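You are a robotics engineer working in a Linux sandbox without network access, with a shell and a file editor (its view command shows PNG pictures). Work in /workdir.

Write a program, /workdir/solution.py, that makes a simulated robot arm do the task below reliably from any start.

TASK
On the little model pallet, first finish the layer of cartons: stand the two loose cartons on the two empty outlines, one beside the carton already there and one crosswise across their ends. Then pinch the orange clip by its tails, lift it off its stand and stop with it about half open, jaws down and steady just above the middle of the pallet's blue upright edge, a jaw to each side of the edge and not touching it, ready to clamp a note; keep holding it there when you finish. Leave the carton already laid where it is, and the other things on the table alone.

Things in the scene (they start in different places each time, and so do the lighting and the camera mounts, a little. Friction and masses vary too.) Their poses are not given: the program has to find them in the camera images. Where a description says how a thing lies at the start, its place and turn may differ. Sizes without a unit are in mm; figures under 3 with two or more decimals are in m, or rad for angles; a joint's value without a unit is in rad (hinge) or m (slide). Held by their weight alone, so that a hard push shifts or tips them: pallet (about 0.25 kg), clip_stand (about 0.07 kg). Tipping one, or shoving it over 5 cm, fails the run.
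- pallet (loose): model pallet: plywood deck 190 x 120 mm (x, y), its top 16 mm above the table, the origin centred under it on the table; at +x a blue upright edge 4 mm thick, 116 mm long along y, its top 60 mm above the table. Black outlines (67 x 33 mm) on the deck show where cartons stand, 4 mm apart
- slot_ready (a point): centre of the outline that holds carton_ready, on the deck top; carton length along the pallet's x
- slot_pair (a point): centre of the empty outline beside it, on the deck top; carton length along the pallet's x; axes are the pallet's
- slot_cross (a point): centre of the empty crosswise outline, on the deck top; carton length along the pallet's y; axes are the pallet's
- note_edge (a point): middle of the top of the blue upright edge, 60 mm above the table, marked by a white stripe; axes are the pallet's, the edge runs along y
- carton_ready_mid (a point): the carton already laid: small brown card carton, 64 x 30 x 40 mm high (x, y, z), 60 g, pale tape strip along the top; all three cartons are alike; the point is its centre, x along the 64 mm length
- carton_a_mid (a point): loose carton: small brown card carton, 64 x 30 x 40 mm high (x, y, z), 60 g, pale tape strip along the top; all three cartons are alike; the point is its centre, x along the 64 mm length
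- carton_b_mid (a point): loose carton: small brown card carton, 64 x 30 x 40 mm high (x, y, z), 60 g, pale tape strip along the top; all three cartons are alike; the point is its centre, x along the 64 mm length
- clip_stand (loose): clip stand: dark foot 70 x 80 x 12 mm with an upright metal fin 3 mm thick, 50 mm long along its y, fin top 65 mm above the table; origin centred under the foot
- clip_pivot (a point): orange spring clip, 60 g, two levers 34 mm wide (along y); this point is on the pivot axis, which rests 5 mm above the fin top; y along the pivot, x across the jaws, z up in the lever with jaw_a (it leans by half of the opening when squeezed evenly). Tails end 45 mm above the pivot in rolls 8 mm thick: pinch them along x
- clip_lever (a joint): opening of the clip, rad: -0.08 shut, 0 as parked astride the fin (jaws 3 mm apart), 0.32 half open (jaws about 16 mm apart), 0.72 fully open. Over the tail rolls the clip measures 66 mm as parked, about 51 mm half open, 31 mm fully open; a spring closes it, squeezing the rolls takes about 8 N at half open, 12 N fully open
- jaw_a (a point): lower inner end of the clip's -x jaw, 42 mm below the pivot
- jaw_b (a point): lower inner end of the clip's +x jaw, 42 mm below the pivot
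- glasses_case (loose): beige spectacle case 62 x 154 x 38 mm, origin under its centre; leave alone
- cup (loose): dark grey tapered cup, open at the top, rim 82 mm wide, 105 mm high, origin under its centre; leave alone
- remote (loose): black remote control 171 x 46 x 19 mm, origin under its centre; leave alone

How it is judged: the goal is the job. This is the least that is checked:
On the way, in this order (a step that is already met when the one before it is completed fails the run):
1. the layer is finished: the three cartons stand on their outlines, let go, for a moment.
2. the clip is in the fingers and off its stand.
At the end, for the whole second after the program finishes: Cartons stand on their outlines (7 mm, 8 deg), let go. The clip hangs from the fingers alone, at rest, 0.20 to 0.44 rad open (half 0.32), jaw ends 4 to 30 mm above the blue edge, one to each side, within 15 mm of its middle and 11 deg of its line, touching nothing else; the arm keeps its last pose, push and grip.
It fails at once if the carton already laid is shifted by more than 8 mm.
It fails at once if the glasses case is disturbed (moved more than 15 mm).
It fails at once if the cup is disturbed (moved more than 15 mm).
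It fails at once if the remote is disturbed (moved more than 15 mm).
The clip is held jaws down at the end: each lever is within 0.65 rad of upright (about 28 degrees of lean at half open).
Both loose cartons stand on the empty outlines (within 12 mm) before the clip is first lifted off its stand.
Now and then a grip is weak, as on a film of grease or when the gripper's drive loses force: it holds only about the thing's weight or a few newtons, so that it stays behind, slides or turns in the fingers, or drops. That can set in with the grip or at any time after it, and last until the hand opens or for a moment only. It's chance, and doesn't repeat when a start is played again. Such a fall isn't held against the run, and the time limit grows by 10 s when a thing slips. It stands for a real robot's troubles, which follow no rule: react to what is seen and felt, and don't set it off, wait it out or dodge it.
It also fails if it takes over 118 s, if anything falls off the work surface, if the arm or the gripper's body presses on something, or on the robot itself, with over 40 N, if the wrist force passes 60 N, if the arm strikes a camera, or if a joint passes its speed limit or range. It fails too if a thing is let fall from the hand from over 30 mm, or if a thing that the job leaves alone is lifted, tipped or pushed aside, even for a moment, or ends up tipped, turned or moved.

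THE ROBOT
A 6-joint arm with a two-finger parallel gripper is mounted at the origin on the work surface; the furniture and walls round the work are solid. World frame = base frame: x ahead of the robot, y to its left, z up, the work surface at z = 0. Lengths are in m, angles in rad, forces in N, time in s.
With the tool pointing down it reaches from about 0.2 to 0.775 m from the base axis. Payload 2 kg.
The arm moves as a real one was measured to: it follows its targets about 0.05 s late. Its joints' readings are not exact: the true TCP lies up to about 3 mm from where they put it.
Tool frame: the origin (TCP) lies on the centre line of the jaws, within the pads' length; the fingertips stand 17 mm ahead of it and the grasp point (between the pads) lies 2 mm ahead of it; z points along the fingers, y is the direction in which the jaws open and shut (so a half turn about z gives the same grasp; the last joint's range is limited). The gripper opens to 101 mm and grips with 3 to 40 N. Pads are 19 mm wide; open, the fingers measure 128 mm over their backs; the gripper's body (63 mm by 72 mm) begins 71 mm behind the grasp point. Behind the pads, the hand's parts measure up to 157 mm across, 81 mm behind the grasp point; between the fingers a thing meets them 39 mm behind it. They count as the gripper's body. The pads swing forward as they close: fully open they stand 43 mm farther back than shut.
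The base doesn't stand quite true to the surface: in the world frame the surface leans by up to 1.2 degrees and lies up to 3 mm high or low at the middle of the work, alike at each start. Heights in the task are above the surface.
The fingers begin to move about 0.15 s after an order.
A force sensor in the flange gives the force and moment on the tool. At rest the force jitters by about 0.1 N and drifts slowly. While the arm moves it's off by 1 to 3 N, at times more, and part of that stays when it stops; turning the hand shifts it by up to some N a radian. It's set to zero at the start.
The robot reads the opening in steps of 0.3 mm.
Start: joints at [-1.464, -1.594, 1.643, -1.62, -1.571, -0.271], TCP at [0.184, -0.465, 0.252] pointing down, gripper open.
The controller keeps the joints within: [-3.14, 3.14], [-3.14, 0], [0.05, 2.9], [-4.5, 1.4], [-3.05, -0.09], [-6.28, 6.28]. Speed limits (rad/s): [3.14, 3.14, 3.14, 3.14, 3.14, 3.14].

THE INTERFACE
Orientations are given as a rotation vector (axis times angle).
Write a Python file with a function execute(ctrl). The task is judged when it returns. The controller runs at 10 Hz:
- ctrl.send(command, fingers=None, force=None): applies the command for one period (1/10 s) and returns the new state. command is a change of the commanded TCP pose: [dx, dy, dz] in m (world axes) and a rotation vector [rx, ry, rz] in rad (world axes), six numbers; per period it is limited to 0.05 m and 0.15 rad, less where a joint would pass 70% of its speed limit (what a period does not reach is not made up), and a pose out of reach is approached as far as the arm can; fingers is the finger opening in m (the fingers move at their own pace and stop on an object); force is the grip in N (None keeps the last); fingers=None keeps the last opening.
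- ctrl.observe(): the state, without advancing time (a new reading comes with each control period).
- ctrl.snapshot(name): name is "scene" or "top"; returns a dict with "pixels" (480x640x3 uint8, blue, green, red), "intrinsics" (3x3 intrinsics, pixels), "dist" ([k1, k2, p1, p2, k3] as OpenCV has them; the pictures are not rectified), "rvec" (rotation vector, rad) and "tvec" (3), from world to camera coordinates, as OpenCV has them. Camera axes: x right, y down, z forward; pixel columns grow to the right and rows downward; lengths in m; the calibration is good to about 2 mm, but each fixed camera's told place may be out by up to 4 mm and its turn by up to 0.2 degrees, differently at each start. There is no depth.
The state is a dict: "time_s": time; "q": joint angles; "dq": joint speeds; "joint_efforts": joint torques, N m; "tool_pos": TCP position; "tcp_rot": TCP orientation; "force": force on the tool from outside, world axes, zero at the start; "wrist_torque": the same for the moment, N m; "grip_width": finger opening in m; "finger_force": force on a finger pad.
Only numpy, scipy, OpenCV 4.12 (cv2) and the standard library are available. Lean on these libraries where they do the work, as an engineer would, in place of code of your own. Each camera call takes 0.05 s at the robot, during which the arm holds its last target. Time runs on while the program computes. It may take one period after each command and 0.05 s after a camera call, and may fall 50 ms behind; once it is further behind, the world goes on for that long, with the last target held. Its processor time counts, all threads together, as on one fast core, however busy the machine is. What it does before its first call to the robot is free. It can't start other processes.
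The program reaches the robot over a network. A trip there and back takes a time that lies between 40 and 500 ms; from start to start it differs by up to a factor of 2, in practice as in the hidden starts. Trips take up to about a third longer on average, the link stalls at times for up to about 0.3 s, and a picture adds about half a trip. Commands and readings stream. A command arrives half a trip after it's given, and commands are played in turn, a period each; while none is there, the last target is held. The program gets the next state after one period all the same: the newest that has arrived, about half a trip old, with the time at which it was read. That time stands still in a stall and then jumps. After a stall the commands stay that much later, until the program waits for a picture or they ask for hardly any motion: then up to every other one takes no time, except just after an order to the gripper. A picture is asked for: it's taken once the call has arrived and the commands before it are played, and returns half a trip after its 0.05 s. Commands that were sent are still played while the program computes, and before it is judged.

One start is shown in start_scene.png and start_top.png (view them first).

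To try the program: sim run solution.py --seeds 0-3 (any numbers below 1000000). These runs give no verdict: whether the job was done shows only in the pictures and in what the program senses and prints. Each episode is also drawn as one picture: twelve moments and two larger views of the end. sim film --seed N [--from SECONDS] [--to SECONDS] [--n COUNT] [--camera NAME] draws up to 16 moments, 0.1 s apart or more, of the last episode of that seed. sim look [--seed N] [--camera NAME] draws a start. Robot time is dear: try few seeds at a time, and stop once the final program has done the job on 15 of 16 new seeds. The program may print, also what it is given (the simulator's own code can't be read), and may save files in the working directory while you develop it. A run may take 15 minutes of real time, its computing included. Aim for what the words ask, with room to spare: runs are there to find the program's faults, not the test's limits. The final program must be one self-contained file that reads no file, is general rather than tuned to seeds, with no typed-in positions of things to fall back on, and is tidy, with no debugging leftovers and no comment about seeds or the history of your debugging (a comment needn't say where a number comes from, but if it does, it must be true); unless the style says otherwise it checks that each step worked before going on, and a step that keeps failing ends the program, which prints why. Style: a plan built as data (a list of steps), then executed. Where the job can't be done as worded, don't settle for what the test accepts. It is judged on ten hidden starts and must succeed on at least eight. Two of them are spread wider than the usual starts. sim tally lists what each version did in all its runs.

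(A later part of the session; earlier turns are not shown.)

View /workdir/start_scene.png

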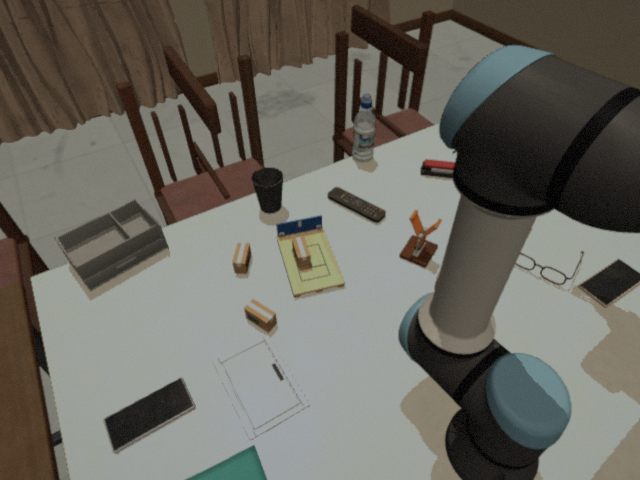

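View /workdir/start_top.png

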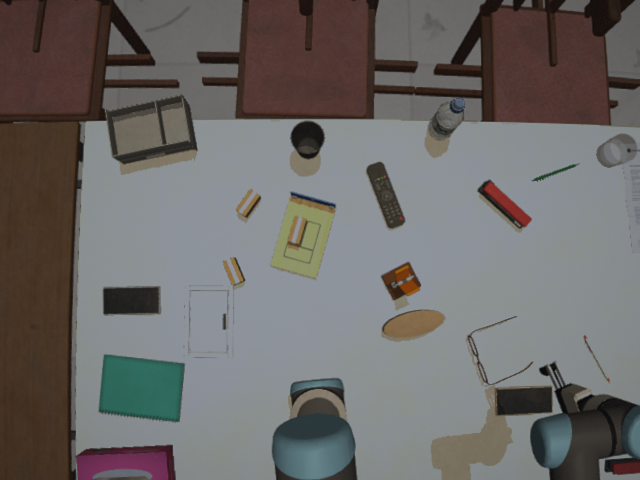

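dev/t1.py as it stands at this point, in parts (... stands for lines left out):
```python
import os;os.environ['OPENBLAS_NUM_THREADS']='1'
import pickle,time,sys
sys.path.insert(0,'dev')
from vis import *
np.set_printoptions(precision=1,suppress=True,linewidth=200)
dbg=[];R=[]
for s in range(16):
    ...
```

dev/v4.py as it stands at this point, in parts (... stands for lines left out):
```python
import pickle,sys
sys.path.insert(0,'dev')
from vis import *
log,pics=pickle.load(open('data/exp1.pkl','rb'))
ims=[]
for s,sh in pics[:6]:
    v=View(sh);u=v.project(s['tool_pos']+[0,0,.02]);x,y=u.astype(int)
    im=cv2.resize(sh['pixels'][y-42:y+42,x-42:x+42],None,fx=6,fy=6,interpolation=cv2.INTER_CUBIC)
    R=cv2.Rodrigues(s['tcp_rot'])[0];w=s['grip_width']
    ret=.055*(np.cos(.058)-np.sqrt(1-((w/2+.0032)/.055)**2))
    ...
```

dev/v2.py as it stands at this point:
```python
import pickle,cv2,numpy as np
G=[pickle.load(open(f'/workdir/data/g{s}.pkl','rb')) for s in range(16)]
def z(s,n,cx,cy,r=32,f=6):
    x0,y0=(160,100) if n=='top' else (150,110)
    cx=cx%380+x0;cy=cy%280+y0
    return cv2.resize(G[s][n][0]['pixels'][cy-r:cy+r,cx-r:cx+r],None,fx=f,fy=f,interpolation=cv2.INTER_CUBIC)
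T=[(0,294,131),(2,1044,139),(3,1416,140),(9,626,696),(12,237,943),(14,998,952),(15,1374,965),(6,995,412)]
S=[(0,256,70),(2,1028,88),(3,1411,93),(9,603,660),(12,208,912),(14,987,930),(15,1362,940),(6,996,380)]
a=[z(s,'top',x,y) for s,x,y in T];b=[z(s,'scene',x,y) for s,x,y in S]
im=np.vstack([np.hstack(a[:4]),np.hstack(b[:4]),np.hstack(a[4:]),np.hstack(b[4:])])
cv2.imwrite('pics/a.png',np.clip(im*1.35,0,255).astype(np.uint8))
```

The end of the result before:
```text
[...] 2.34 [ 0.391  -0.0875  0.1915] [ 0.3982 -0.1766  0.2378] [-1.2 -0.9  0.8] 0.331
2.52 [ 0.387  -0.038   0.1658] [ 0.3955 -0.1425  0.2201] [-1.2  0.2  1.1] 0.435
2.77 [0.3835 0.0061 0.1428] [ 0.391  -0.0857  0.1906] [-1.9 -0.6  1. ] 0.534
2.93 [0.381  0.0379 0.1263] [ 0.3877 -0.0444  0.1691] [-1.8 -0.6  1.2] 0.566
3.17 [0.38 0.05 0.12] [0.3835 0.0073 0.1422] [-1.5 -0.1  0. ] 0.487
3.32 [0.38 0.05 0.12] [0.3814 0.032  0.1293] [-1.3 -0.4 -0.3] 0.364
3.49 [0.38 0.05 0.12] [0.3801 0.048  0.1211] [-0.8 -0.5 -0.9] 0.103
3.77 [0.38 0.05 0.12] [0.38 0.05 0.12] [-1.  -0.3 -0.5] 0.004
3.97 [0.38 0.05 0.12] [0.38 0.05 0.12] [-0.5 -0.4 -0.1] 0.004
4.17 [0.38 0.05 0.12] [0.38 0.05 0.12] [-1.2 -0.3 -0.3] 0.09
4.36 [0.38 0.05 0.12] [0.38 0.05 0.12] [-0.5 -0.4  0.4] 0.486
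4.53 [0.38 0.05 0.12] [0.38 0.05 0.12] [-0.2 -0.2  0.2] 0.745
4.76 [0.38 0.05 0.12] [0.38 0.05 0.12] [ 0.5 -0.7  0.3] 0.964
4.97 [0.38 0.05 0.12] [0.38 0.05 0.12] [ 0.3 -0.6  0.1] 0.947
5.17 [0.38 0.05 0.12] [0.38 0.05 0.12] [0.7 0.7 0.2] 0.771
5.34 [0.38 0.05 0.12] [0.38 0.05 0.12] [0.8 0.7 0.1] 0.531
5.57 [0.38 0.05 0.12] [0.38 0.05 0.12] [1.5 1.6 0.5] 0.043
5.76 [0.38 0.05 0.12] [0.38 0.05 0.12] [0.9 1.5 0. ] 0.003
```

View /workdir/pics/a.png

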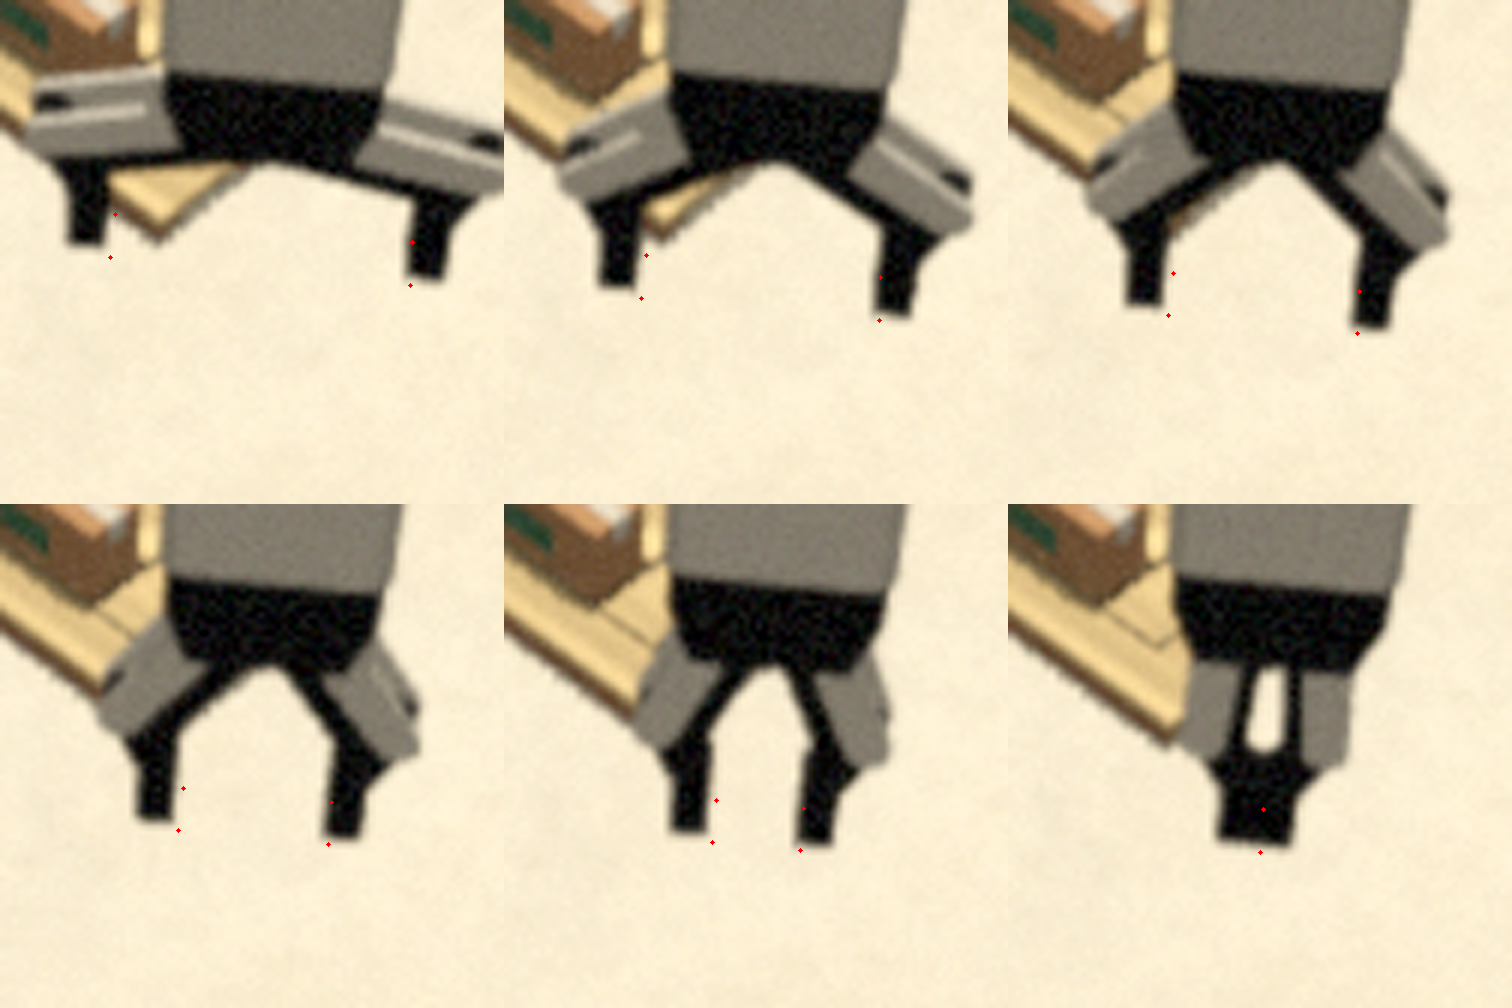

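```bash
cd /workdir; cat > solution.py <<'E'
"""Finish the layer of cartons on the pallet, then hold the clip half open over its edge."""
from collections import Counter, namedtuple

import cv2
import numpy as np
from scipy.optimize import least_squares
from scipy.spatial.transform import Rotation

cv2.setNumThreads(1)


class StepFailed(Exception):
    """A step did not have the effect it should have."""


def require(condition, reason):
    if not condition:
        raise StepFailed(reason)


# ---------------------------------------------------------------- geometry

def frame(x=0.0, y=0.0, z=0.0, yaw=0.0, roll=0.0, pitch=0.0):
    T = np.eye(4)
    T[:3, :3] = Rotation.from_euler("ZYX", [yaw, pitch, roll]).as_matrix()
    T[:3, 3] = x, y, z
    return T


def apply(T, points):
    return np.asarray(points) @ T[:3, :3].T + T[:3, 3]


def flat(pose, z=0.0):
    """Frame of a planar pose (x, y, yaw) at height z."""
    return frame(pose[0], pose[1], z, pose[2])


def compose(pose, local):
    """Planar pose `local`, given in the axes of `pose`, in table axes."""
    return np.r_[apply(flat(pose), [local[0], local[1], 0])[:2], pose[2] + local[2]]


def relative(pose, other):
    """Planar pose `other` in the axes of `pose`; half turns count as no turn."""
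    xy = apply(np.linalg.inv(flat(pose)), [other[0], other[1], 0])[:2]
    return np.r_[xy, (other[2] - pose[2] + np.pi / 2) % np.pi - np.pi / 2]


SURFACE = frame(z=-0.0077, roll=-0.0132, pitch=-0.0127)

CARTON = np.array([0.064, 0.030, 0.040])
TAPE_WIDTH = 0.011
DECK = np.array([0.190, 0.120, 0.016])
EDGE = np.array([0.004, 0.116, 0.044])
EDGE_X = 0.091
EDGE_TOP = 0.060
ROW_X = 0.004
PITCH = 0.034
CROSS_X = ROW_X - 0.051
FIN_TOP = 0.065
PIVOT_Z = 0.070
CLIP_WIDTH = 0.034
JAW_LENGTH = 0.042
ROLL = np.array([0.029, 0.045])
ROLL_THICKNESS = 0.008
HALF_OPEN = 0.32
PAD = np.array([0.0135, 0.019, 0.030])


def tip_reach(width):
    """How far the fingertips stand ahead of the TCP; the pads swing on 55 mm links."""
    def ahead(w):
        return np.sqrt(0.055 ** 2 - (w / 2 + 0.0032) ** 2)
    return 0.017 - ahead(0.0) + ahead(width)


def roll_centre(opening):
    """Offset (outward, up) of a tail roll from the pivot of an upright clip."""
    c, s = np.cos(opening / 2), np.sin(opening / 2)
    return np.array([[c, -s], [s, c]]) @ ROLL


def clip_span(opening):
    return 2 * roll_centre(opening)[0] + ROLL_THICKNESS


def clip_opening(span):
    return 2 * (np.arctan2(*ROLL) - np.arcsin((span - ROLL_THICKNESS) / 2 / np.hypot(*ROLL)))


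# ---------------------------------------------------------------- models

CORNERS = np.array([[x, y, z] for x in (-.5, .5) for y in (-.5, .5) for z in (-.5, .5)])
FACES = np.array([[4, 6, 7, 5], [0, 1, 3, 2], [2, 3, 7, 6], [0, 4, 5, 1], [1, 5, 7, 3], [0, 2, 6, 4]])
ENDS_AND_TOP, TOP = [0, 1, 4], [4]


def box(T, size, centre=(0, 0, 0)):
    return apply(T, CORNERS * size + centre)[FACES]


def carton_model(T):
    tape = box(T, (CARTON[0], TAPE_WIDTH, 0.008), (0, 0, CARTON[2] / 2 - 0.004))
    return [box(T, CARTON), tape[ENDS_AND_TOP]]


def pallet_model(pose, cartons, eye):
    T = flat(pose)
    front, back, line = ROW_X + 0.0335, CROSS_X - 0.0165, 0.0012
    lines = [box(T, (line, 0.067, 0), (x, 0, DECK[2]))[TOP] for x in (front, ROW_X - PITCH, back)]
    lines += [box(T, (front - back, line, 0), ((front + back) / 2, y, DECK[2]))[TOP]
              for y in (-0.0335, 0.0335)]
    parts = [box(T, DECK, (0, 0, DECK[2] / 2)), np.concatenate(lines),
             box(T, EDGE, (EDGE_X, 0, EDGE_TOP - EDGE[2] / 2))]
    for carton in sorted(cartons, key=lambda c: -np.linalg.norm(c[:2] - eye[:2])):
        parts += carton_model(flat(carton, DECK[2] + CARTON[2] / 2))
    return parts


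def clip_model(T, opening, eye):
    def lever(side):
        L = T @ frame(pitch=-side * opening / 2)
        root, top = np.array([side * 0.003, 0, 0]), np.array([side * ROLL[0], 0, ROLL[1]])
        tail = L @ frame(*(root + top) / 2, pitch=np.arctan2(top[0] - root[0], top[2]))
        return [box(L, (0.003, CLIP_WIDTH, JAW_LENGTH), root - (0, 0, JAW_LENGTH / 2)),
                box(tail, (0.003, CLIP_WIDTH, np.linalg.norm(top - root))),
                box(L, (0.007, CLIP_WIDTH, 0.007), top)]
    side = np.sign((eye - T[:3, 3]) @ T[:3, 0])
    near = lever(side)
    return lever(-side) + [near[0], box(T, (0.008, CLIP_WIDTH, 0.008))] + near[1:]


def stand_model(T):
    return [box(T, (0.070, 0.080, 0.012), (0, 0, 0.006)), box(T, (0.012, 0.052, 0.004), (0, 0, 0.014)),
            box(T, (0.003, 0.050, 0.053), (0, 0, FIN_TOP - 0.0265))]


def pad_models(T, width, eye):
    """The far and the near finger pad of a hand whose TCP frame is T."""
    side = np.sign((eye - T[:3, 3]) @ T[:3, 0])
    return [box(T, PAD, (s * (width + PAD[0]) / 2, 0, PAD[2] / 2 - tip_reach(width))) for s in (-side, side)]


def hand_hull(T, width):
    """Boxes round the hand behind its pads, whose pixels are left out of a fit."""
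    z = -tip_reach(width)
    links = [box(T, (0.034, 0.024, 0.050), (s * (width / 2 + 0.017), 0, z + 0.049)) for s in (-1, 1)]
    return links + [box(T, (width + 0.02, 0.024, 0.04), (0, 0, z + 0.052)),
                    box(T, (0.076, 0.050, 0.150), (0, 0, 0.125))]


# ---------------------------------------------------------------- vision

CELL = 0.0025
GRID_X = 0.20 + CELL * np.arange(241)
GRID_Y = -0.50 + CELL * np.arange(421)


class View:
    """One picture, balanced so that the table is white, with its camera in table axes."""

    def __init__(self, shot, shift):
        self.intrinsics, self.distortion, self.shift = shot["intrinsics"], shot["dist"], shift
        self.extrinsics = np.eye(4)
        self.extrinsics[:3] = np.c_[cv2.Rodrigues(shot["rvec"])[0], shot["tvec"]]
        self.extrinsics = self.extrinsics @ SURFACE
        self.eye = np.linalg.inv(self.extrinsics)[:3, 3]
        pixels = shot["pixels"].astype(np.float32)
        middle = pixels[140:400:4, 120:440:4].reshape(-1, 3)
        self.image = pixels / np.percentile(middle, 65, axis=0).astype(np.float32)
        self.light = cv2.transform(self.image, np.full((1, 3), 1 / 3))
        self.warmth = (self.image[..., 2] - self.image[..., 0]) / (self.light + 0.1)

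    def project(self, points):
        points = np.asarray(points, float)
        local = apply(self.extrinsics, points.reshape(-1, 3))
        uv = cv2.projectPoints(local, np.zeros(3), np.zeros(3), self.intrinsics, self.distortion)[0]
        return uv.reshape(points.shape[:-1] + (2,)) + self.shift

    def silhouette(self, parts):
        mask = np.zeros(self.light.shape, np.uint8)
        for part in parts:
            hull = cv2.convexHull(np.round(self.project(part).reshape(-1, 2) * 16).astype(np.int32))
            cv2.fillConvexPoly(mask, hull, 1, shift=4)
        return mask

    def plan_view(self, channel, z):
        """The channel resampled on the table grid, true to scale at height z."""
        nodes = np.stack(np.meshgrid(GRID_X[::10], GRID_Y[::10], [z], indexing="ij"), -1)[:, :, 0]
        rows, cols = np.indices((len(GRID_X), len(GRID_Y)), np.float32) / 10
        uv = cv2.remap(self.project(nodes).astype(np.float32), cols, rows, cv2.INTER_LINEAR)
        return cv2.remap(channel, uv, None, cv2.INTER_LINEAR)

    def facing(self, parts):
        normals = [np.cross(p[:, 1] - p[:, 0], p[:, 2] - p[:, 1]) for p in parts]
        return [np.sum(n * (self.eye - p[:, 0]), axis=1) > 0 for n, p in zip(normals, parts)]

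    def coverage(self, parts, facing, pixels):
        """Share of each pixel taken by each visible face, and the share left to the background."""
        uv = self.project(np.concatenate([p[f] for p, f in zip(parts, facing)]))
        edges = np.roll(uv, -1, axis=1) - uv
        normals = edges[..., ::-1] * (1, -1) / (np.linalg.norm(edges, axis=-1, keepdims=True) + 1e-9)
        lines = np.dstack([normals, -np.sum(normals * uv, axis=-1)]).astype(np.float32)
        inside = np.tanh(lines @ pixels.T / 0.76) / 2
        cover = np.maximum(inside[:, 0] + inside[:, 2], 0) * np.maximum(inside[:, 1] + inside[:, 3], 0)
        free = np.ones(len(pixels), np.float32)
        for faces in np.split(cover, np.cumsum([f.sum() for f in facing])[:-1])[::-1]:
            total = faces.sum(axis=0)
            faces *= free / np.maximum(total, 1)
            free = free * (1 - np.minimum(total, 1))
        return cover, free


class Comparison:
    """Difference between a picture and a model drawn in the flat colours that suit it best."""

    def __init__(self, view, parts, hidden):
        self.view, self.facing = view, view.facing(parts)
        mask = view.silhouette(parts)
        x, y, w, h = cv2.boundingRect(mask)
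        require(w > 0, "the thing is outside the picture")
        x0, y0 = max(x - 8, 0), max(y - 8, 0)
        window = np.s_[y0:y + h + 8, x0:x + w + 8]
        image, clear = view.image[window], view.silhouette(hidden)[window] == 0
        distance = cv2.distanceTransform(1 - mask[window], cv2.DIST_L2, 3)
        outside = ((distance > 1.2) & clear).astype(np.float32)[..., None]
        blurred = cv2.GaussianBlur(np.dstack([image * outside, outside]), (0, 0), 1.0) + 1e-4
        used = (distance < 2.5) & clear
        rows, cols = np.nonzero(used)
        self.pixels = np.c_[cols + x0, rows + y0, np.ones(len(rows))].astype(np.float32)
        self.seen, self.background = image[used], (blurred[..., :3] / blurred[..., 3:])[used]
        self.weights = np.ones(len(rows), np.float32)
        for _ in range(2):
            self.weights = 1 / (1 + np.sum(self.errors(parts) ** 2, axis=1) / 0.2 ** 2)

    def errors(self, parts):
        cover, free = self.view.coverage(parts, self.facing, self.pixels)
        target, weighted = self.seen - free[:, None] * self.background, cover * self.weights
        colours = np.linalg.solve(weighted @ cover.T + 0.05 * np.eye(len(cover)), weighted @ target + 0.025)
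        return target - cover.T @ colours

    def residuals(self, parts):
        return (self.errors(parts) * np.sqrt(self.weights)[:, None]).ravel()


MM, DEG = 0.001, np.pi / 180
PLANAR = [MM, MM, DEG]


def fit(view, model, guess, units, hidden=(), rounds=3):
    """Adjust the parameters until model(parameters) looks like the picture."""
    params, units = np.array(guess, float), np.array(units)
    for _ in range(rounds):
        comparison = Comparison(view, model(params), hidden)

        def residuals(v):
            return np.r_[comparison.residuals(model(params + (v - 1) * units)), 0.05 * (v - 1)]
        result = least_squares(residuals, np.ones(len(params)), diff_step=0.05, max_nfev=5, xtol=1e-2, ftol=1e-3)
        params = params + (result.x - 1) * units
    return params, float(np.sqrt(np.mean(comparison.errors(model(params)) ** 2)))


def make_templates(patches, turn, count):
    """Turned copies of a pattern of (half length, half width, x offset, value) patches."""
    cells = 2 * int(np.hypot(*patches[0][:2]) / CELL + 1) + 1
    x, y = (np.indices((3 * cells, 3 * cells)) - (3 * cells - 1) / 2) * CELL / 3
    templates = []
    for yaw in np.linspace(0, turn, count, endpoint=False):
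        u, v = x * np.cos(yaw) + y * np.sin(yaw), y * np.cos(yaw) - x * np.sin(yaw)
        fine = np.zeros(x.shape + (2,), np.float32)
        for length, width, offset, value in patches:
            fine[(abs(u - offset) < length) & (abs(v) < width)] = value, 1
        values, mask = cv2.split(cv2.resize(fine, (cells, cells), interpolation=cv2.INTER_AREA))
        values -= mask * values.sum() / mask.sum()
        templates.append((yaw, values / np.sqrt(np.sum(values ** 2) * mask.sum()), mask / mask.sum()))
    return templates


PALLET_LOOK = make_templates([(0.108, 0.070, 0, 0), (0.095, 0.060, 0, 1), (0.005, 0.058, 0.095, -1)], 2 * np.pi, 48)
CARTON_LOOK = make_templates([(0.038, 0.021, 0, 0), (0.032, 0.015, 0, 1), (0.032, 0.0055, 0, 0)], np.pi, 18)
CLIP_LOOK = make_templates([(0.042, 0.026, 0, 0.2), (0.033, 0.017, 0, 1), (0.004, 0.017, 0, 0)], np.pi, 18)


def search(plan, templates, count=1):
    """Best matches of the templates in a plan view, as (planar pose, correlation)."""
    scores = []
    for _, values, mask in templates:
        mean, square = cv2.split(cv2.filter2D(np.dstack([plan, plan ** 2]), -1, mask))
        scores.append(cv2.filter2D(plan, -1, values) / np.sqrt(np.maximum(square - mean ** 2, 0) + 0.05 ** 2))
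    best, turn = np.max(scores, axis=0), np.argmax(scores, axis=0)
    matches = []
    for _ in range(count):
        _, score, _, (j, i) = cv2.minMaxLoc(best)
        matches.append((np.array([GRID_X[i], GRID_Y[j], templates[turn[i, j]][0]]), score))
        cv2.circle(best, (j, i), int(0.025 / CELL), -1, -1)
    return matches


def finger_shift(view, hand, width):
    """Pixel offset between where the pads are seen and where the joints put them."""
    pads, hull = pad_models(hand, width, view.eye), hand_hull(hand, width)
    mask, reach = view.silhouette(pads), 8
    x, y, w, h = cv2.boundingRect(mask)
    window = np.s_[y - 3:y + h + 3, x - 3:x + w + 3]
    used = 1 - view.silhouette(hull)[window]
    area = view.light[y - 3 - reach:y + h + 3 + reach, x - 3 - reach:x + w + 3 + reach]
    scores = cv2.matchTemplate(area, 1 - mask[window].astype(np.float32), cv2.TM_CCOEFF_NORMED, mask=used)
    _, score, _, peak = cv2.minMaxLoc(np.nan_to_num(scores, posinf=0, neginf=0))
    require(score > 0.6, "the fingers are not seen")
    view.shift = view.shift + np.subtract(peak, reach)
    across = view.extrinsics[:2, :3]
    offset, error = fit(view, lambda p: [pad + p @ across for pad in pads], [0, 0], [MM, MM], hull)
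    centre = np.mean(pads, axis=(0, 1, 2))
    view.shift = view.shift + view.project(centre + offset @ across) - view.project(centre)
    print("fingers", view.shift.round(2), round(score, 2), round(error, 3))
    return view.shift


# ---------------------------------------------------------------- arm

PERIOD = 0.1
HAND_TO_TOOL = np.array([[0, -1, 0], [-1, 0, 0], [0, 0, -1]], float)


class Arm:
    """Moves the hand, posed as (x, y, z, yaw, roll) in table axes; its x is the pinching axis."""

    def __init__(self, ctrl):
        self.ctrl = ctrl
        self.state = ctrl.observe()
        self.target = self.measured()

    @property
    def width(self):
        return self.state["grip_width"]

    def measured(self):
        turn = SURFACE[:3, :3].T @ Rotation.from_rotvec(self.state["tcp_rot"]).as_matrix() @ HAND_TO_TOOL.T
        yaw, _, roll = Rotation.from_matrix(turn).as_euler("ZYX")
        return np.r_[apply(np.linalg.inv(SURFACE), self.state["tool_pos"]), yaw, roll]

    def send(self, pose, fingers=None, force=None):
        pass

    def nearest_yaw(self, yaw):
        """The equivalent of yaw, give or take half turns, that is quickest to reach."""
        options = yaw % np.pi + np.pi * np.arange(-2, 3)
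        options = options[abs(options - np.pi / 2) < 3.5]
        return options[np.argmin(abs(options - self.target[3]))]
E
cat > dev/t2.py <<'E'
import os;os.environ['OPENBLAS_NUM_THREADS']='1'
import pickle,time,sys
sys.path.insert(0,'.')
from solution import *
np.set_printoptions(precision=1,suppress=True,linewidth=200)
log,pics=pickle.load(open('data/exp1.pkl','rb'))
for s,sh in pics[:6]:
    class C:
        def observe(self): return s
    a=Arm(C()); finger_shift(View(sh,np.zeros(2)),frame(*a.target),a.width)
for s in range(16):
    g=pickle.load(open(f'data/g{s}.pkl','rb'))
    t0=time.process_time()
    top,sc=View(g['top'][0],np.zeros(2)),View(g['scene'][0],np.zeros(2))
    P=search(top.plan_view(top.warmth,.016),PALLET_LOOK)
    C=search(top.plan_view(top.warmth,.04),CARTON_LOOK,3)
    K=search(top.plan_view(top.warmth,.095),CLIP_LOOK)
    t1=time.process_time()
    p=P[0][0]
    a,e=fit(top,lambda p:pallet_model(p[:3],[compose(p[:3],p[3:])],top.eye),[*p,ROW_X,.017,0],PLANAR*2)
    print(s,'pal',a*[1e3,1e3,57.3,1e3,1e3,57.3],round(e,3),round(t1-t0,2),round(time.process_time()-t1,2))
    for c,_ in C[:2]:
        b,e=fit(top,lambda p:carton_model(flat(p,.02)),c,PLANAR); print('    c',b*[1e3,1e3,57.3],(b-c)*[1e3,1e3,57.3],round(e,3))
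    c=K[0][0]
    m=lambda p:stand_model(flat(compose(p[:3],[0,p[3],0])))+clip_model(flat(p,PIVOT_Z),0,top.eye)
    b,e=fit(top,m,[*c,0],PLANAR+[MM],rounds=4); print('    k',b*[1e3,1e3,57.3,1e3],(b[:3]-c)*[1e3,1e3,57.3],round(e,3),round(time.process_time()-t1,2))
E
python3 dev/t2.py
```

```text
fingers [-1.  -1.7] 0.85 0.09
fingers [-1.  -1.5] 0.89 0.083
fingers [-1.1 -1.4] 0.9 0.083
fingers [-1.1 -1.4] 0.91 0.07
fingers [-1.1 -1.4] 0.89 0.069
fingers [-1.  -1.4] 0.9 0.088
0 pal [583.2 119.3   3.1   3.5  16.7  -1. ] 0.082 1.39 0.15
    c [448.6 227.2 171.3] [ 1.1 -0.3  1.3] 0.05
    c [649.  279.   23.3] [1.5 1.5 3.3] 0.058
    k [ 565.2 -295.5   -1.9    0.9] [ 0.2  2.  -1.9] 0.066 0.35
1 pal [607.2 -22.7  15.3   3.3  16.4  -0.1] 0.067 1.54 0.15
    c [439.5 226.9   1.3] [-0.5  1.9  1.3] 0.06
    c [645.8 193.1 103.8] [0.8 0.6 3.8] 0.067
    k [ 601.4 -265.7    7.8    0.6] [ 1.4 -0.7 -2.2] 0.058 0.39
2 pal [577.7  39.3   7.6   4.1  17.    1.1] 0.103 1.3 0.11
    c [443.6 178.9  50.6] [1.1 1.4 0.6] 0.032
    c [535.8 305.9 107.8] [ 0.8  0.9 -2.2] 0.052
    k [ 522.  -288.5   21.3   -0.5] [-0.5 -1.   1.3] 0.062 0.28
3 pal [562.5 -64.7   2.9   3.1  17.   -0.7] 0.041 1.4 0.15
    c [669.1 235.8  90.6] [1.6 0.8 0.6] 0.054
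    c [540.6 129.9 136.8] [ 0.6 -0.1 -3.2] 0.036
    k [ 519.1 -266.2  136.6   -1.3] [ 1.6 -1.2 -3.4] 0.064 0.3
4 pal [528.7  69.2 345.4   4.2  16.6  -0.5] 0.046 1.69 0.19
    c [442.  231.   57.5] [-0.5  1.  -2.5] 0.037
    c [522.7 383.8 142.8] [0.2 1.3 2.8] 0.045
    k [ 513.4 -320.8   -1.5   -1.1] [ 0.9 -0.8 -1.5] 0.07 0.4
5 pal [618.8  10.9   7.3   4.9  16.4   0.9] 0.06 1.83 0.2
    c [498.5 331.5 100.9] [1.  1.5 0.9] 0.04
    c [648.3 260.4  88.2] [ 0.8  2.9 -1.8] 0.049
    k [ 490.9 -364.2  139.8   -3.6] [ 3.4 -1.7 -0.2] 0.067 0.46
6 pal [606.1 -19.1 355.9   4.9  17.   -0.1] 0.057 1.35 0.13
    c [471.4 374.9 147.9] [ 1.4 -0.1 -2.1] 0.034
    c [447.6 228.3  14.7] [0.1 0.8 4.7] 0.038
    k [ 549.7 -177.4   36.9    2.7] [-0.3  0.1 -3.1] 0.053 0.26
7 pal [571.1  75.3 350.8   3.1  16.9   1. ] 0.052 1.23 0.17
    c [502.9 231.6  91.2] [0.4 1.6 1.2] 0.043
    c [455.7 341.3  45.9] [ 0.7  1.3 -4.1] 0.047
    k [ 563.  -171.9  167.1    0.3] [ 0.5  0.6 -2.9] 0.064 0.29
8 pal [622.7  65.5   8.2   3.4  16.7   1.1] 0.061 1.4 0.11
    c [636.4 221.1  -3. ] [ 1.4  1.1 -3. ] 0.058
    c [444.2 239.9  -2.9] [-0.8 -0.1 -2.9] 0.06
    k [ 458.4 -365.5  171.5   -0.6] [ 0.9 -0.5  1.5] 0.08 0.25
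9 pal [633.8  -2.6  15.6   3.9  17.1   0.3] 0.075 1.2 0.16
    c [555.9 215.9  24.8] [0.9 0.9 4.8] 0.038
    c [639.1 281.5 162.1] [-0.9  1.5  2.1] 0.05
    k [ 546.8 -176.1  146.     0.5] [ 1.8 -1.1 -4. ] 0.062 0.3
10 pal [570.5 -59.5 346.8   3.5  15.7  -0.2] 0.056 1.17 0.11
    c [599.9 216.5  39.4] [ 2.4  1.5 -0.6] 0.035
    c [438.4 348.7 103.1] [0.9 1.2 3.1] 0.049
    k [ 486.8 -334.6  164.5    3. ] [ 1.8  0.4 -5.5] 0.056 0.26
11 pal [ 472.4 -106.6  344.     3.8   17.4   -0.6] 0.099 1.26 0.13
    c [445.  366.   80.1] [-0.   1.   0.1] 0.035
    c [489.3 118.8 132. ] [-0.7  1.3  2. ] 0.026
    k [ 546.1 -293.2   13.6   -0.3] [-1.4  1.8  3.6] 0.066 0.26
12 pal [471.6 -17.9 348.9   3.6  16.3  -0.8] 0.05 1.21 0.12
    c [511.9 315.6  77.4] [-0.6  0.6 -2.6] 0.039
    c [588.4 247.3 144.5] [ 0.9 -0.2  4.4] 0.041
    k [ 629.6 -176.3    0.1   -2.7] [2.1 1.2 0.1] 0.067 0.24
13 pal [479.7 -18.  351.8   4.   17.3  -1.5] 0.052 1.16 0.1
    c [499.7 393.7 161.7] [-0.3  1.2  1.7] 0.04
    c [491.8 307.4 113.8] [-0.7  2.4  3.8] 0.034
    k [ 543.7 -172.5   17.    -3.2] [-1.3  2.5 -3. ] 0.053 0.28
14 pal [513.5  59.2 348.9   4.1  16.3   0.3] 0.067 1.28 0.13
    c [545.6 217.6 161. ] [0.6 0.1 1. ] 0.075
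    c [446.2 279.4 158.2] [-1.3  1.9 -1.8] 0.059
    k [ 610.2 -171.9   43.3    0.3] [0.2 0.6 3.3] 0.071 0.25
15 pal [606.3  30.8  13.8   3.2  16.2  -0.7] 0.052 1.29 0.17
    c [535.5 142.3 166.9] [ 0.5 -0.2 -3.1] 0.042
    c [636.5 252.2  74.9] [1.5 2.2 4.9] 0.033
    k [ 561.6 -152.     2.    -1.1] [1.6 0.5 2. ] 0.057 0.36
```

```bash
cd /workdir; python3 - <<'E'
t=open('solution.py').read()
a=t.index("    def send(self, pose");b=t.index("    def nearest_yaw")
t=t[:a]+'''    def step(self, pose=None, fingers=None, force=None):
        """One control period towards pose."""
        pose = self.target if pose is None else np.array(pose, float)
        old, new = SURFACE @ frame(*self.target), SURFACE @ frame(*pose)
        turn = Rotation.from_matrix(new[:3, :3] @ old[:3, :3].T).as_rotvec()
        self.state = self.ctrl.send(np.r_[new[:3, 3] - old[:3, 3], turn], fingers=fingers, force=force)
        self.target = pose

    def move(self, pose, speed=0.3, fingers=None, watch=None):
        """Smooth straight move; watch is called every period."""
        start, change = self.target, pose - self.target
        duration = max(np.linalg.norm(change[:3]) / speed, np.linalg.norm(change[3:]) / 1.1) * 1.5
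        for u in np.linspace(0, 1, int(max(duration, 0.4) / PERIOD) + 2)[1:]:
            self.step(start + change * u * u * (3 - 2 * u), fingers)
            fingers = None
            if watch:
                watch()

    def settle(self, watch=None):
        """Wait until the hand is reported at rest on its target."""
        for _ in range(25):
            self.step()
            if watch:
                watch()
            if np.linalg.norm(self.measured()[:3] - self.target[:3]) < 0.0005 and abs(self.state["dq"]).max() < 0.03:
                return
        print("not settled", self.measured(), self.target)

    def set_fingers(self, width, force=None):
        """Order an opening and wait until the fingers have got there or stopped on something."""
        self.step(fingers=width, force=force)
        widths = [self.width]
        for _ in range(20):
            self.step()
            widths.append(self.width)
            stopped = self.state["finger_force"] > 1 and abs(widths[-1] - widths[0]) > 0.002 and np.ptp(widths[-3:]) < 0.0004
            if abs(self.width - width) < 0.001 or stopped:
                return

'''+t[b:]+'''

# ---------------------------------------------------------------- the job

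PARK = (0.29, 0.05, 0.19)
CARTON_TCP = 0.014 + tip_reach(CARTON[0])
CARRY = 0.075


def clip_tcp(span):
    """Height of the TCP above the pivot of a clip pinched in the middle of the pads."""
    return roll_centre(clip_opening(span))[1] - PAD[2] / 2 + tip_reach(span)


class Job:
    def __init__(self, ctrl):
        self.ctrl, self.arm = ctrl, Arm(ctrl)
        self.shifts = {"top": np.zeros(2), "scene": np.zeros(2)}

    def look(self, camera):
        self.arm.step()
        view = View(self.ctrl.snapshot(camera), self.shifts[camera])
        self.arm.state = self.ctrl.observe()
        return view

    def survey(self):
        self.first = [self.look("top"), self.look("scene")]
        top = self.first[0]
        (self.pallet, score), = search(top.plan_view(top.warmth, DECK[2]), PALLET_LOOK)
        self.loose = [c for c, _ in search(top.plan_view(top.warmth, CARTON[2]), CARTON_LOOK, 2)]
        (self.clip, score), = search(top.plan_view(top.warmth, 0.095), CLIP_LOOK)

    def calibrate(self):
        arm = self.arm
        spots = np.array([(x, y, 0.15) for x in np.arange(0.40, 0.60, 0.02) for y in np.arange(-0.1, 0.21, 0.02)])
        cost = np.linalg.norm(spots[:, :2] - self.pallet[:2], axis=1)
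        for view in self.first:
            dark = cv2.blur((view.light < 0.6).astype(np.float32), (51, 51))
            cols, rows = view.project(spots).astype(int).T
            cost += 2 * dark[rows, cols]
        spot = spots[cost.argmin()]
        ray = spot - self.first[1].eye
        arm.move(np.r_[spot, np.arctan2(ray[1], ray[0]) + np.pi / 2, 0.75], fingers=0.05)
        arm.settle()
        for camera in self.shifts:
            self.shifts[camera] = finger_shift(self.look(camera), frame(*arm.target), arm.width)
        top = self.first[0]
        top.shift = self.shifts["top"]
        self.loose = [fit(top, lambda p: carton_model(flat(p, CARTON[2] / 2)), c, PLANAR, rounds=5)[0] for c in self.loose]
        self.laid = [np.array([ROW_X, PITCH / 2, 0])]
        self.measure_pallet(top)
        self.measure_clip(top)

    def measure_pallet(self, top):
        def model(p):
            return pallet_model(p[:3], [compose(p[:3], c) for c in p[3:].reshape(-1, 3)], top.eye)
        p, error = fit(top, model, np.concatenate([self.pallet] + self.laid), PLANAR * (1 + len(self.laid)), rounds=4)
        self.pallet, self.laid = p[:3], list(p[3:].reshape(-1, 3))
        print("pallet", (p.reshape(-1, 3) / PLANAR).round(1).tolist(), round(error, 3))

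    def measure_clip(self, top):
        def model(p):
            return stand_model(flat(compose(p[:3], [0, p[3], 0]))) + clip_model(flat(p, PIVOT_Z), 0, top.eye)
        p, error = fit(top, model, np.r_[self.clip, 0], PLANAR + [MM], rounds=4)
        self.clip = p[:3]
        print("clip", (p[:3] / PLANAR).round(1), round(error, 3))

    def lay(self, slot):
        arm = self.arm
        x, y, yaw = self.loose.pop(0)
        yaw = arm.nearest_yaw(yaw)
        arm.move(np.r_[x, y, 0.10, yaw, 0], fingers=0.08)
        arm.move(np.r_[x, y, CARTON_TCP, yaw, 0], speed=0.12)
        arm.settle()
        arm.set_fingers(0.052, 12)
        print("grip", arm.width, arm.state["finger_force"], arm.state["time_s"])
        arm.move(np.r_[x, y, CARTON_TCP + CARRY, yaw, 0], speed=0.15)
        x, y, yaw = compose(self.pallet, slot)
        yaw = arm.nearest_yaw(yaw)
        arm.move(np.r_[x, y, CARTON_TCP + CARRY, yaw, 0], speed=0.25)
        self.look("scene")
        arm.move(np.r_[x, y, CARTON_TCP + DECK[2] + 0.003, yaw, 0], speed=0.06)
        arm.settle()
        f0 = arm.state["force"]
        for dz in np.arange(0.003, -0.002, -0.00025):
            arm.step(np.r_[x, y, CARTON_TCP + DECK[2] + dz, yaw, 0])
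            if arm.state["force"][2] - f0[2] > 2:
                break
        print("contact", (arm.measured()[2] - CARTON_TCP - DECK[2]) / MM, arm.state["force"] - f0)
        arm.set_fingers(0.076)
        arm.move(np.r_[x, y, 0.11, yaw, 0], speed=0.15)
        arm.move(np.r_[PARK, yaw, 0])
        self.laid.append(np.array(slot))
        top = self.look("top")
        self.look("scene")
        self.measure_pallet(top)
        self.measure_clip(top)

    def pinch(self):
        arm = self.arm
        x, y, yaw = self.clip
        yaw = arm.nearest_yaw(yaw)
        parked, half = clip_span(0), clip_span(HALF_OPEN)
        arm.move(np.r_[x, y, 0.16, yaw, 0], fingers=0.084)
        arm.move(np.r_[x, y, PIVOT_Z + clip_tcp(parked), yaw, 0], speed=0.08)
        arm.settle()
        self.look("scene")
        arm.set_fingers(parked + 0.004, 25)
        spans = np.r_[np.linspace(parked + 0.004, half, 13), half, half]
        for order, now in zip(spans[1:], spans):
            arm.step(np.r_[x, y, PIVOT_Z + clip_tcp(min(now, parked)), yaw, 0], fingers=order)
        arm.settle()
        print("pinch", arm.width, arm.state["finger_force"], arm.state["time_s"])
        z = 0.115 + JAW_LENGTH + clip_tcp(half)
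        arm.move(np.r_[x, y, z, yaw, 0], speed=0.1)
        self.look("scene")
        x, y, yaw = compose(self.pallet, [EDGE_X, 0, 0])
        yaw = arm.nearest_yaw(yaw)
        arm.move(np.r_[x, y, z, yaw + 0.8, 0], speed=0.2)
        self.look("scene")
        arm.move(np.r_[x, y, z, yaw, 0], speed=0.2)
        self.look("scene")
        arm.move(np.r_[x, y, EDGE_TOP + 0.014 + JAW_LENGTH + clip_tcp(half), yaw, 0], speed=0.08)
        arm.settle()
        self.look("scene")
        print("end", arm.width, arm.state["finger_force"], arm.state["time_s"])


def execute(ctrl):
    job = Job(ctrl)
    job.survey()
    job.calibrate()
    job.lay([ROW_X, -PITCH / 2 - MM, 0])
    job.lay([CROSS_X - MM, 0, np.pi / 2])
    job.pinch()
'''
open('solution.py','w').write(t)
E
cat > dev/mk.sh <<'E'
#!/bin/bash
# builds dev/rec.py = solution.py + recorder (+ optional extra file), runs it, files the records by seed
cd /workdir
cat solution.py > dev/rec.py
cat >> dev/rec.py <<'P'

import pickle
_execute = execute
class _Rec:
    def __init__(s, c): s.c, s.log, s.pics = c, [], []
    def observe(s): return s.c.observe()
    def send(s, cmd, fingers=None, force=None):
        st = s.c.send(cmd, fingers=fingers, force=force); s.log.append((np.array(cmd), fingers, force, st)); return st
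    def snapshot(s, n):
        p = s.c.snapshot(n); s.pics.append((n, p, s.c.observe())); return p
def execute(ctrl):
    r = _Rec(ctrl)
    try: _execute(r)
    finally:
        k = int(round(r.pics[0][1]['tvec'][0] * 1e7))
        pickle.dump((r.log, r.pics), open(f'/workdir/data/tmp{k}.pkl', 'wb')); print('saved', k)
P
[ -n "$2" ] && cat $2 >> dev/rec.py
sim run dev/rec.py --seeds $1 > data/last.log; cat data/last.log >> data/all.log; cat data/last.log
python3 - <<'P'
import re,os
for b in re.split(r'(?m)^(?=seed \d+:)',open('/workdir/data/last.log').read()):
    m=re.match(r'seed (\d+):.*?saved (-?\d+)',b,flags=re.S)
    if m: os.rename(f'/workdir/data/tmp{m[2]}.pkl',f'/workdir/data/r{m[1]}.pkl')
P
E
chmod +x dev/mk.sh; dev/mk.sh 2-3
```

```text
seed 2: ran (60.15 s, 2.19 s of it while the program computed)
  peaks (forces smoothed over 0.04 s; joint_speed as a share of its limit): {'wrist_N': 22.45, 'joint_speed': 0.46}
  printed:
    fingers [ 0.34 -2.72] 0.89 0.053
    fingers [-1.69  1.07] 0.87 0.072
    pallet [[571.8, 40.5, 7.6], [3.6, 16.9, 1.1]] 0.106
    clip [ 516.  -287.1   20.8] 0.074
    grip 0.0638 13.586496859788895 11.8083
    contact -0.23910549727758357 [-2.79937738  0.86161714  5.63209151]
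    pallet [[571.1, 40.2, 7.6], [4.1, 17.0, 1.1], [2.7, -18.9, 0.6]] 0.106
    clip [ 515.2 -287.4   21.4] 0.064
    grip 0.0638 14.02943953871727 28.8
    contact -0.16137201450006772 [-2.13187828  0.77092991  4.9955941 ]
    pallet [[570.8, 39.8, 7.8], [5.0, 17.3, 1.0], [3.5, -18.6, 0.5], [-47.7, 1.1, 89.6]] 0.113
    clip [ 515.1 -287.4   21.4] 0.064
    pinch 0.051359 8.47173348069191 48.5917
    end 0.051359 7.521638721227646 58.575
    saved 483682
seed 3: ran (57.62 s, 2.84 s of it while the program computed)
  peaks (forces smoothed over 0.04 s; joint_speed as a share of its limit): {'wrist_N': 23.52, 'joint_speed': 0.36}
  printed:
    fingers [ 2.29 -1.59] 0.86 0.067
    fingers [ 0.18 -4.45] 0.65 0.054
    pallet [[558.5, -59.0, 2.9], [2.7, 10.0, -3.1]] 0.067
    clip [ 515.4 -260.6  136.6] 0.065
    grip 0.0638 15.060218274593353 12.2167
    contact 0.1110149983026415 [-1.48461333  0.33923317  5.04764499]
    pallet [[558.7, -58.9, 3.0], [2.9, 16.7, -0.7], [2.2, -19.5, -0.4]] 0.043
    clip [ 515.3 -260.6  136.7] 0.065
    grip 0.0638 14.350114613771439 28.9083
    contact 0.13772756407073178 [-3.42921168  1.57013945  8.51922192]
    pallet [[558.8, -59.0, 3.1], [3.4, 16.7, -0.5], [2.2, -19.5, -0.4], [-49.4, 0.6, 89.9]] 0.043
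    clip [ 515.3 -260.5  136.7] 0.065
    pinch 0.052954 7.7144260704517365 47.1083
    end 0.051359 7.521138936281204 56.05
    saved 409888
seed 2 drawn, picture: /workdir/pics/film_20_2.png
seed 3 drawn, picture: /workdir/pics/film_20_3.png
2 run
```

View /workdir/pics/film_20_2.png

```bash
cd /workdir; cat > dev/v5.py <<'E'
import pickle,sys
sys.path.insert(0,'.')
from solution import *
ims=[]
for seed in sys.argv[1:]:
  log,pics=pickle.load(open(f'data/r{seed}.pkl','rb'))
  for i,(n,sh,s) in enumerate(pics):
    if i<2 or (n=='top' and i>3): continue
    v=View(sh,np.zeros(2));x,y=v.project(s['tool_pos']-[0,0,.02]).astype(int)
    if s['tool_pos'][0]<.3: continue
    im=cv2.resize(sh['pixels'][y-48:y+48,x-48:x+48],None,fx=4,fy=4,interpolation=cv2.INTER_CUBIC)
    ims.append(np.clip(im*1.35,0,255).astype(np.uint8))
while len(ims)%5: ims.append(ims[0]*0)
cv2.imwrite('pics/a.png',np.vstack([np.hstack(ims[i:i+5]) for i in range(0,len(ims),5)]))
E
python3 dev/v5.py 2 3
```

View /workdir/pics/a.png

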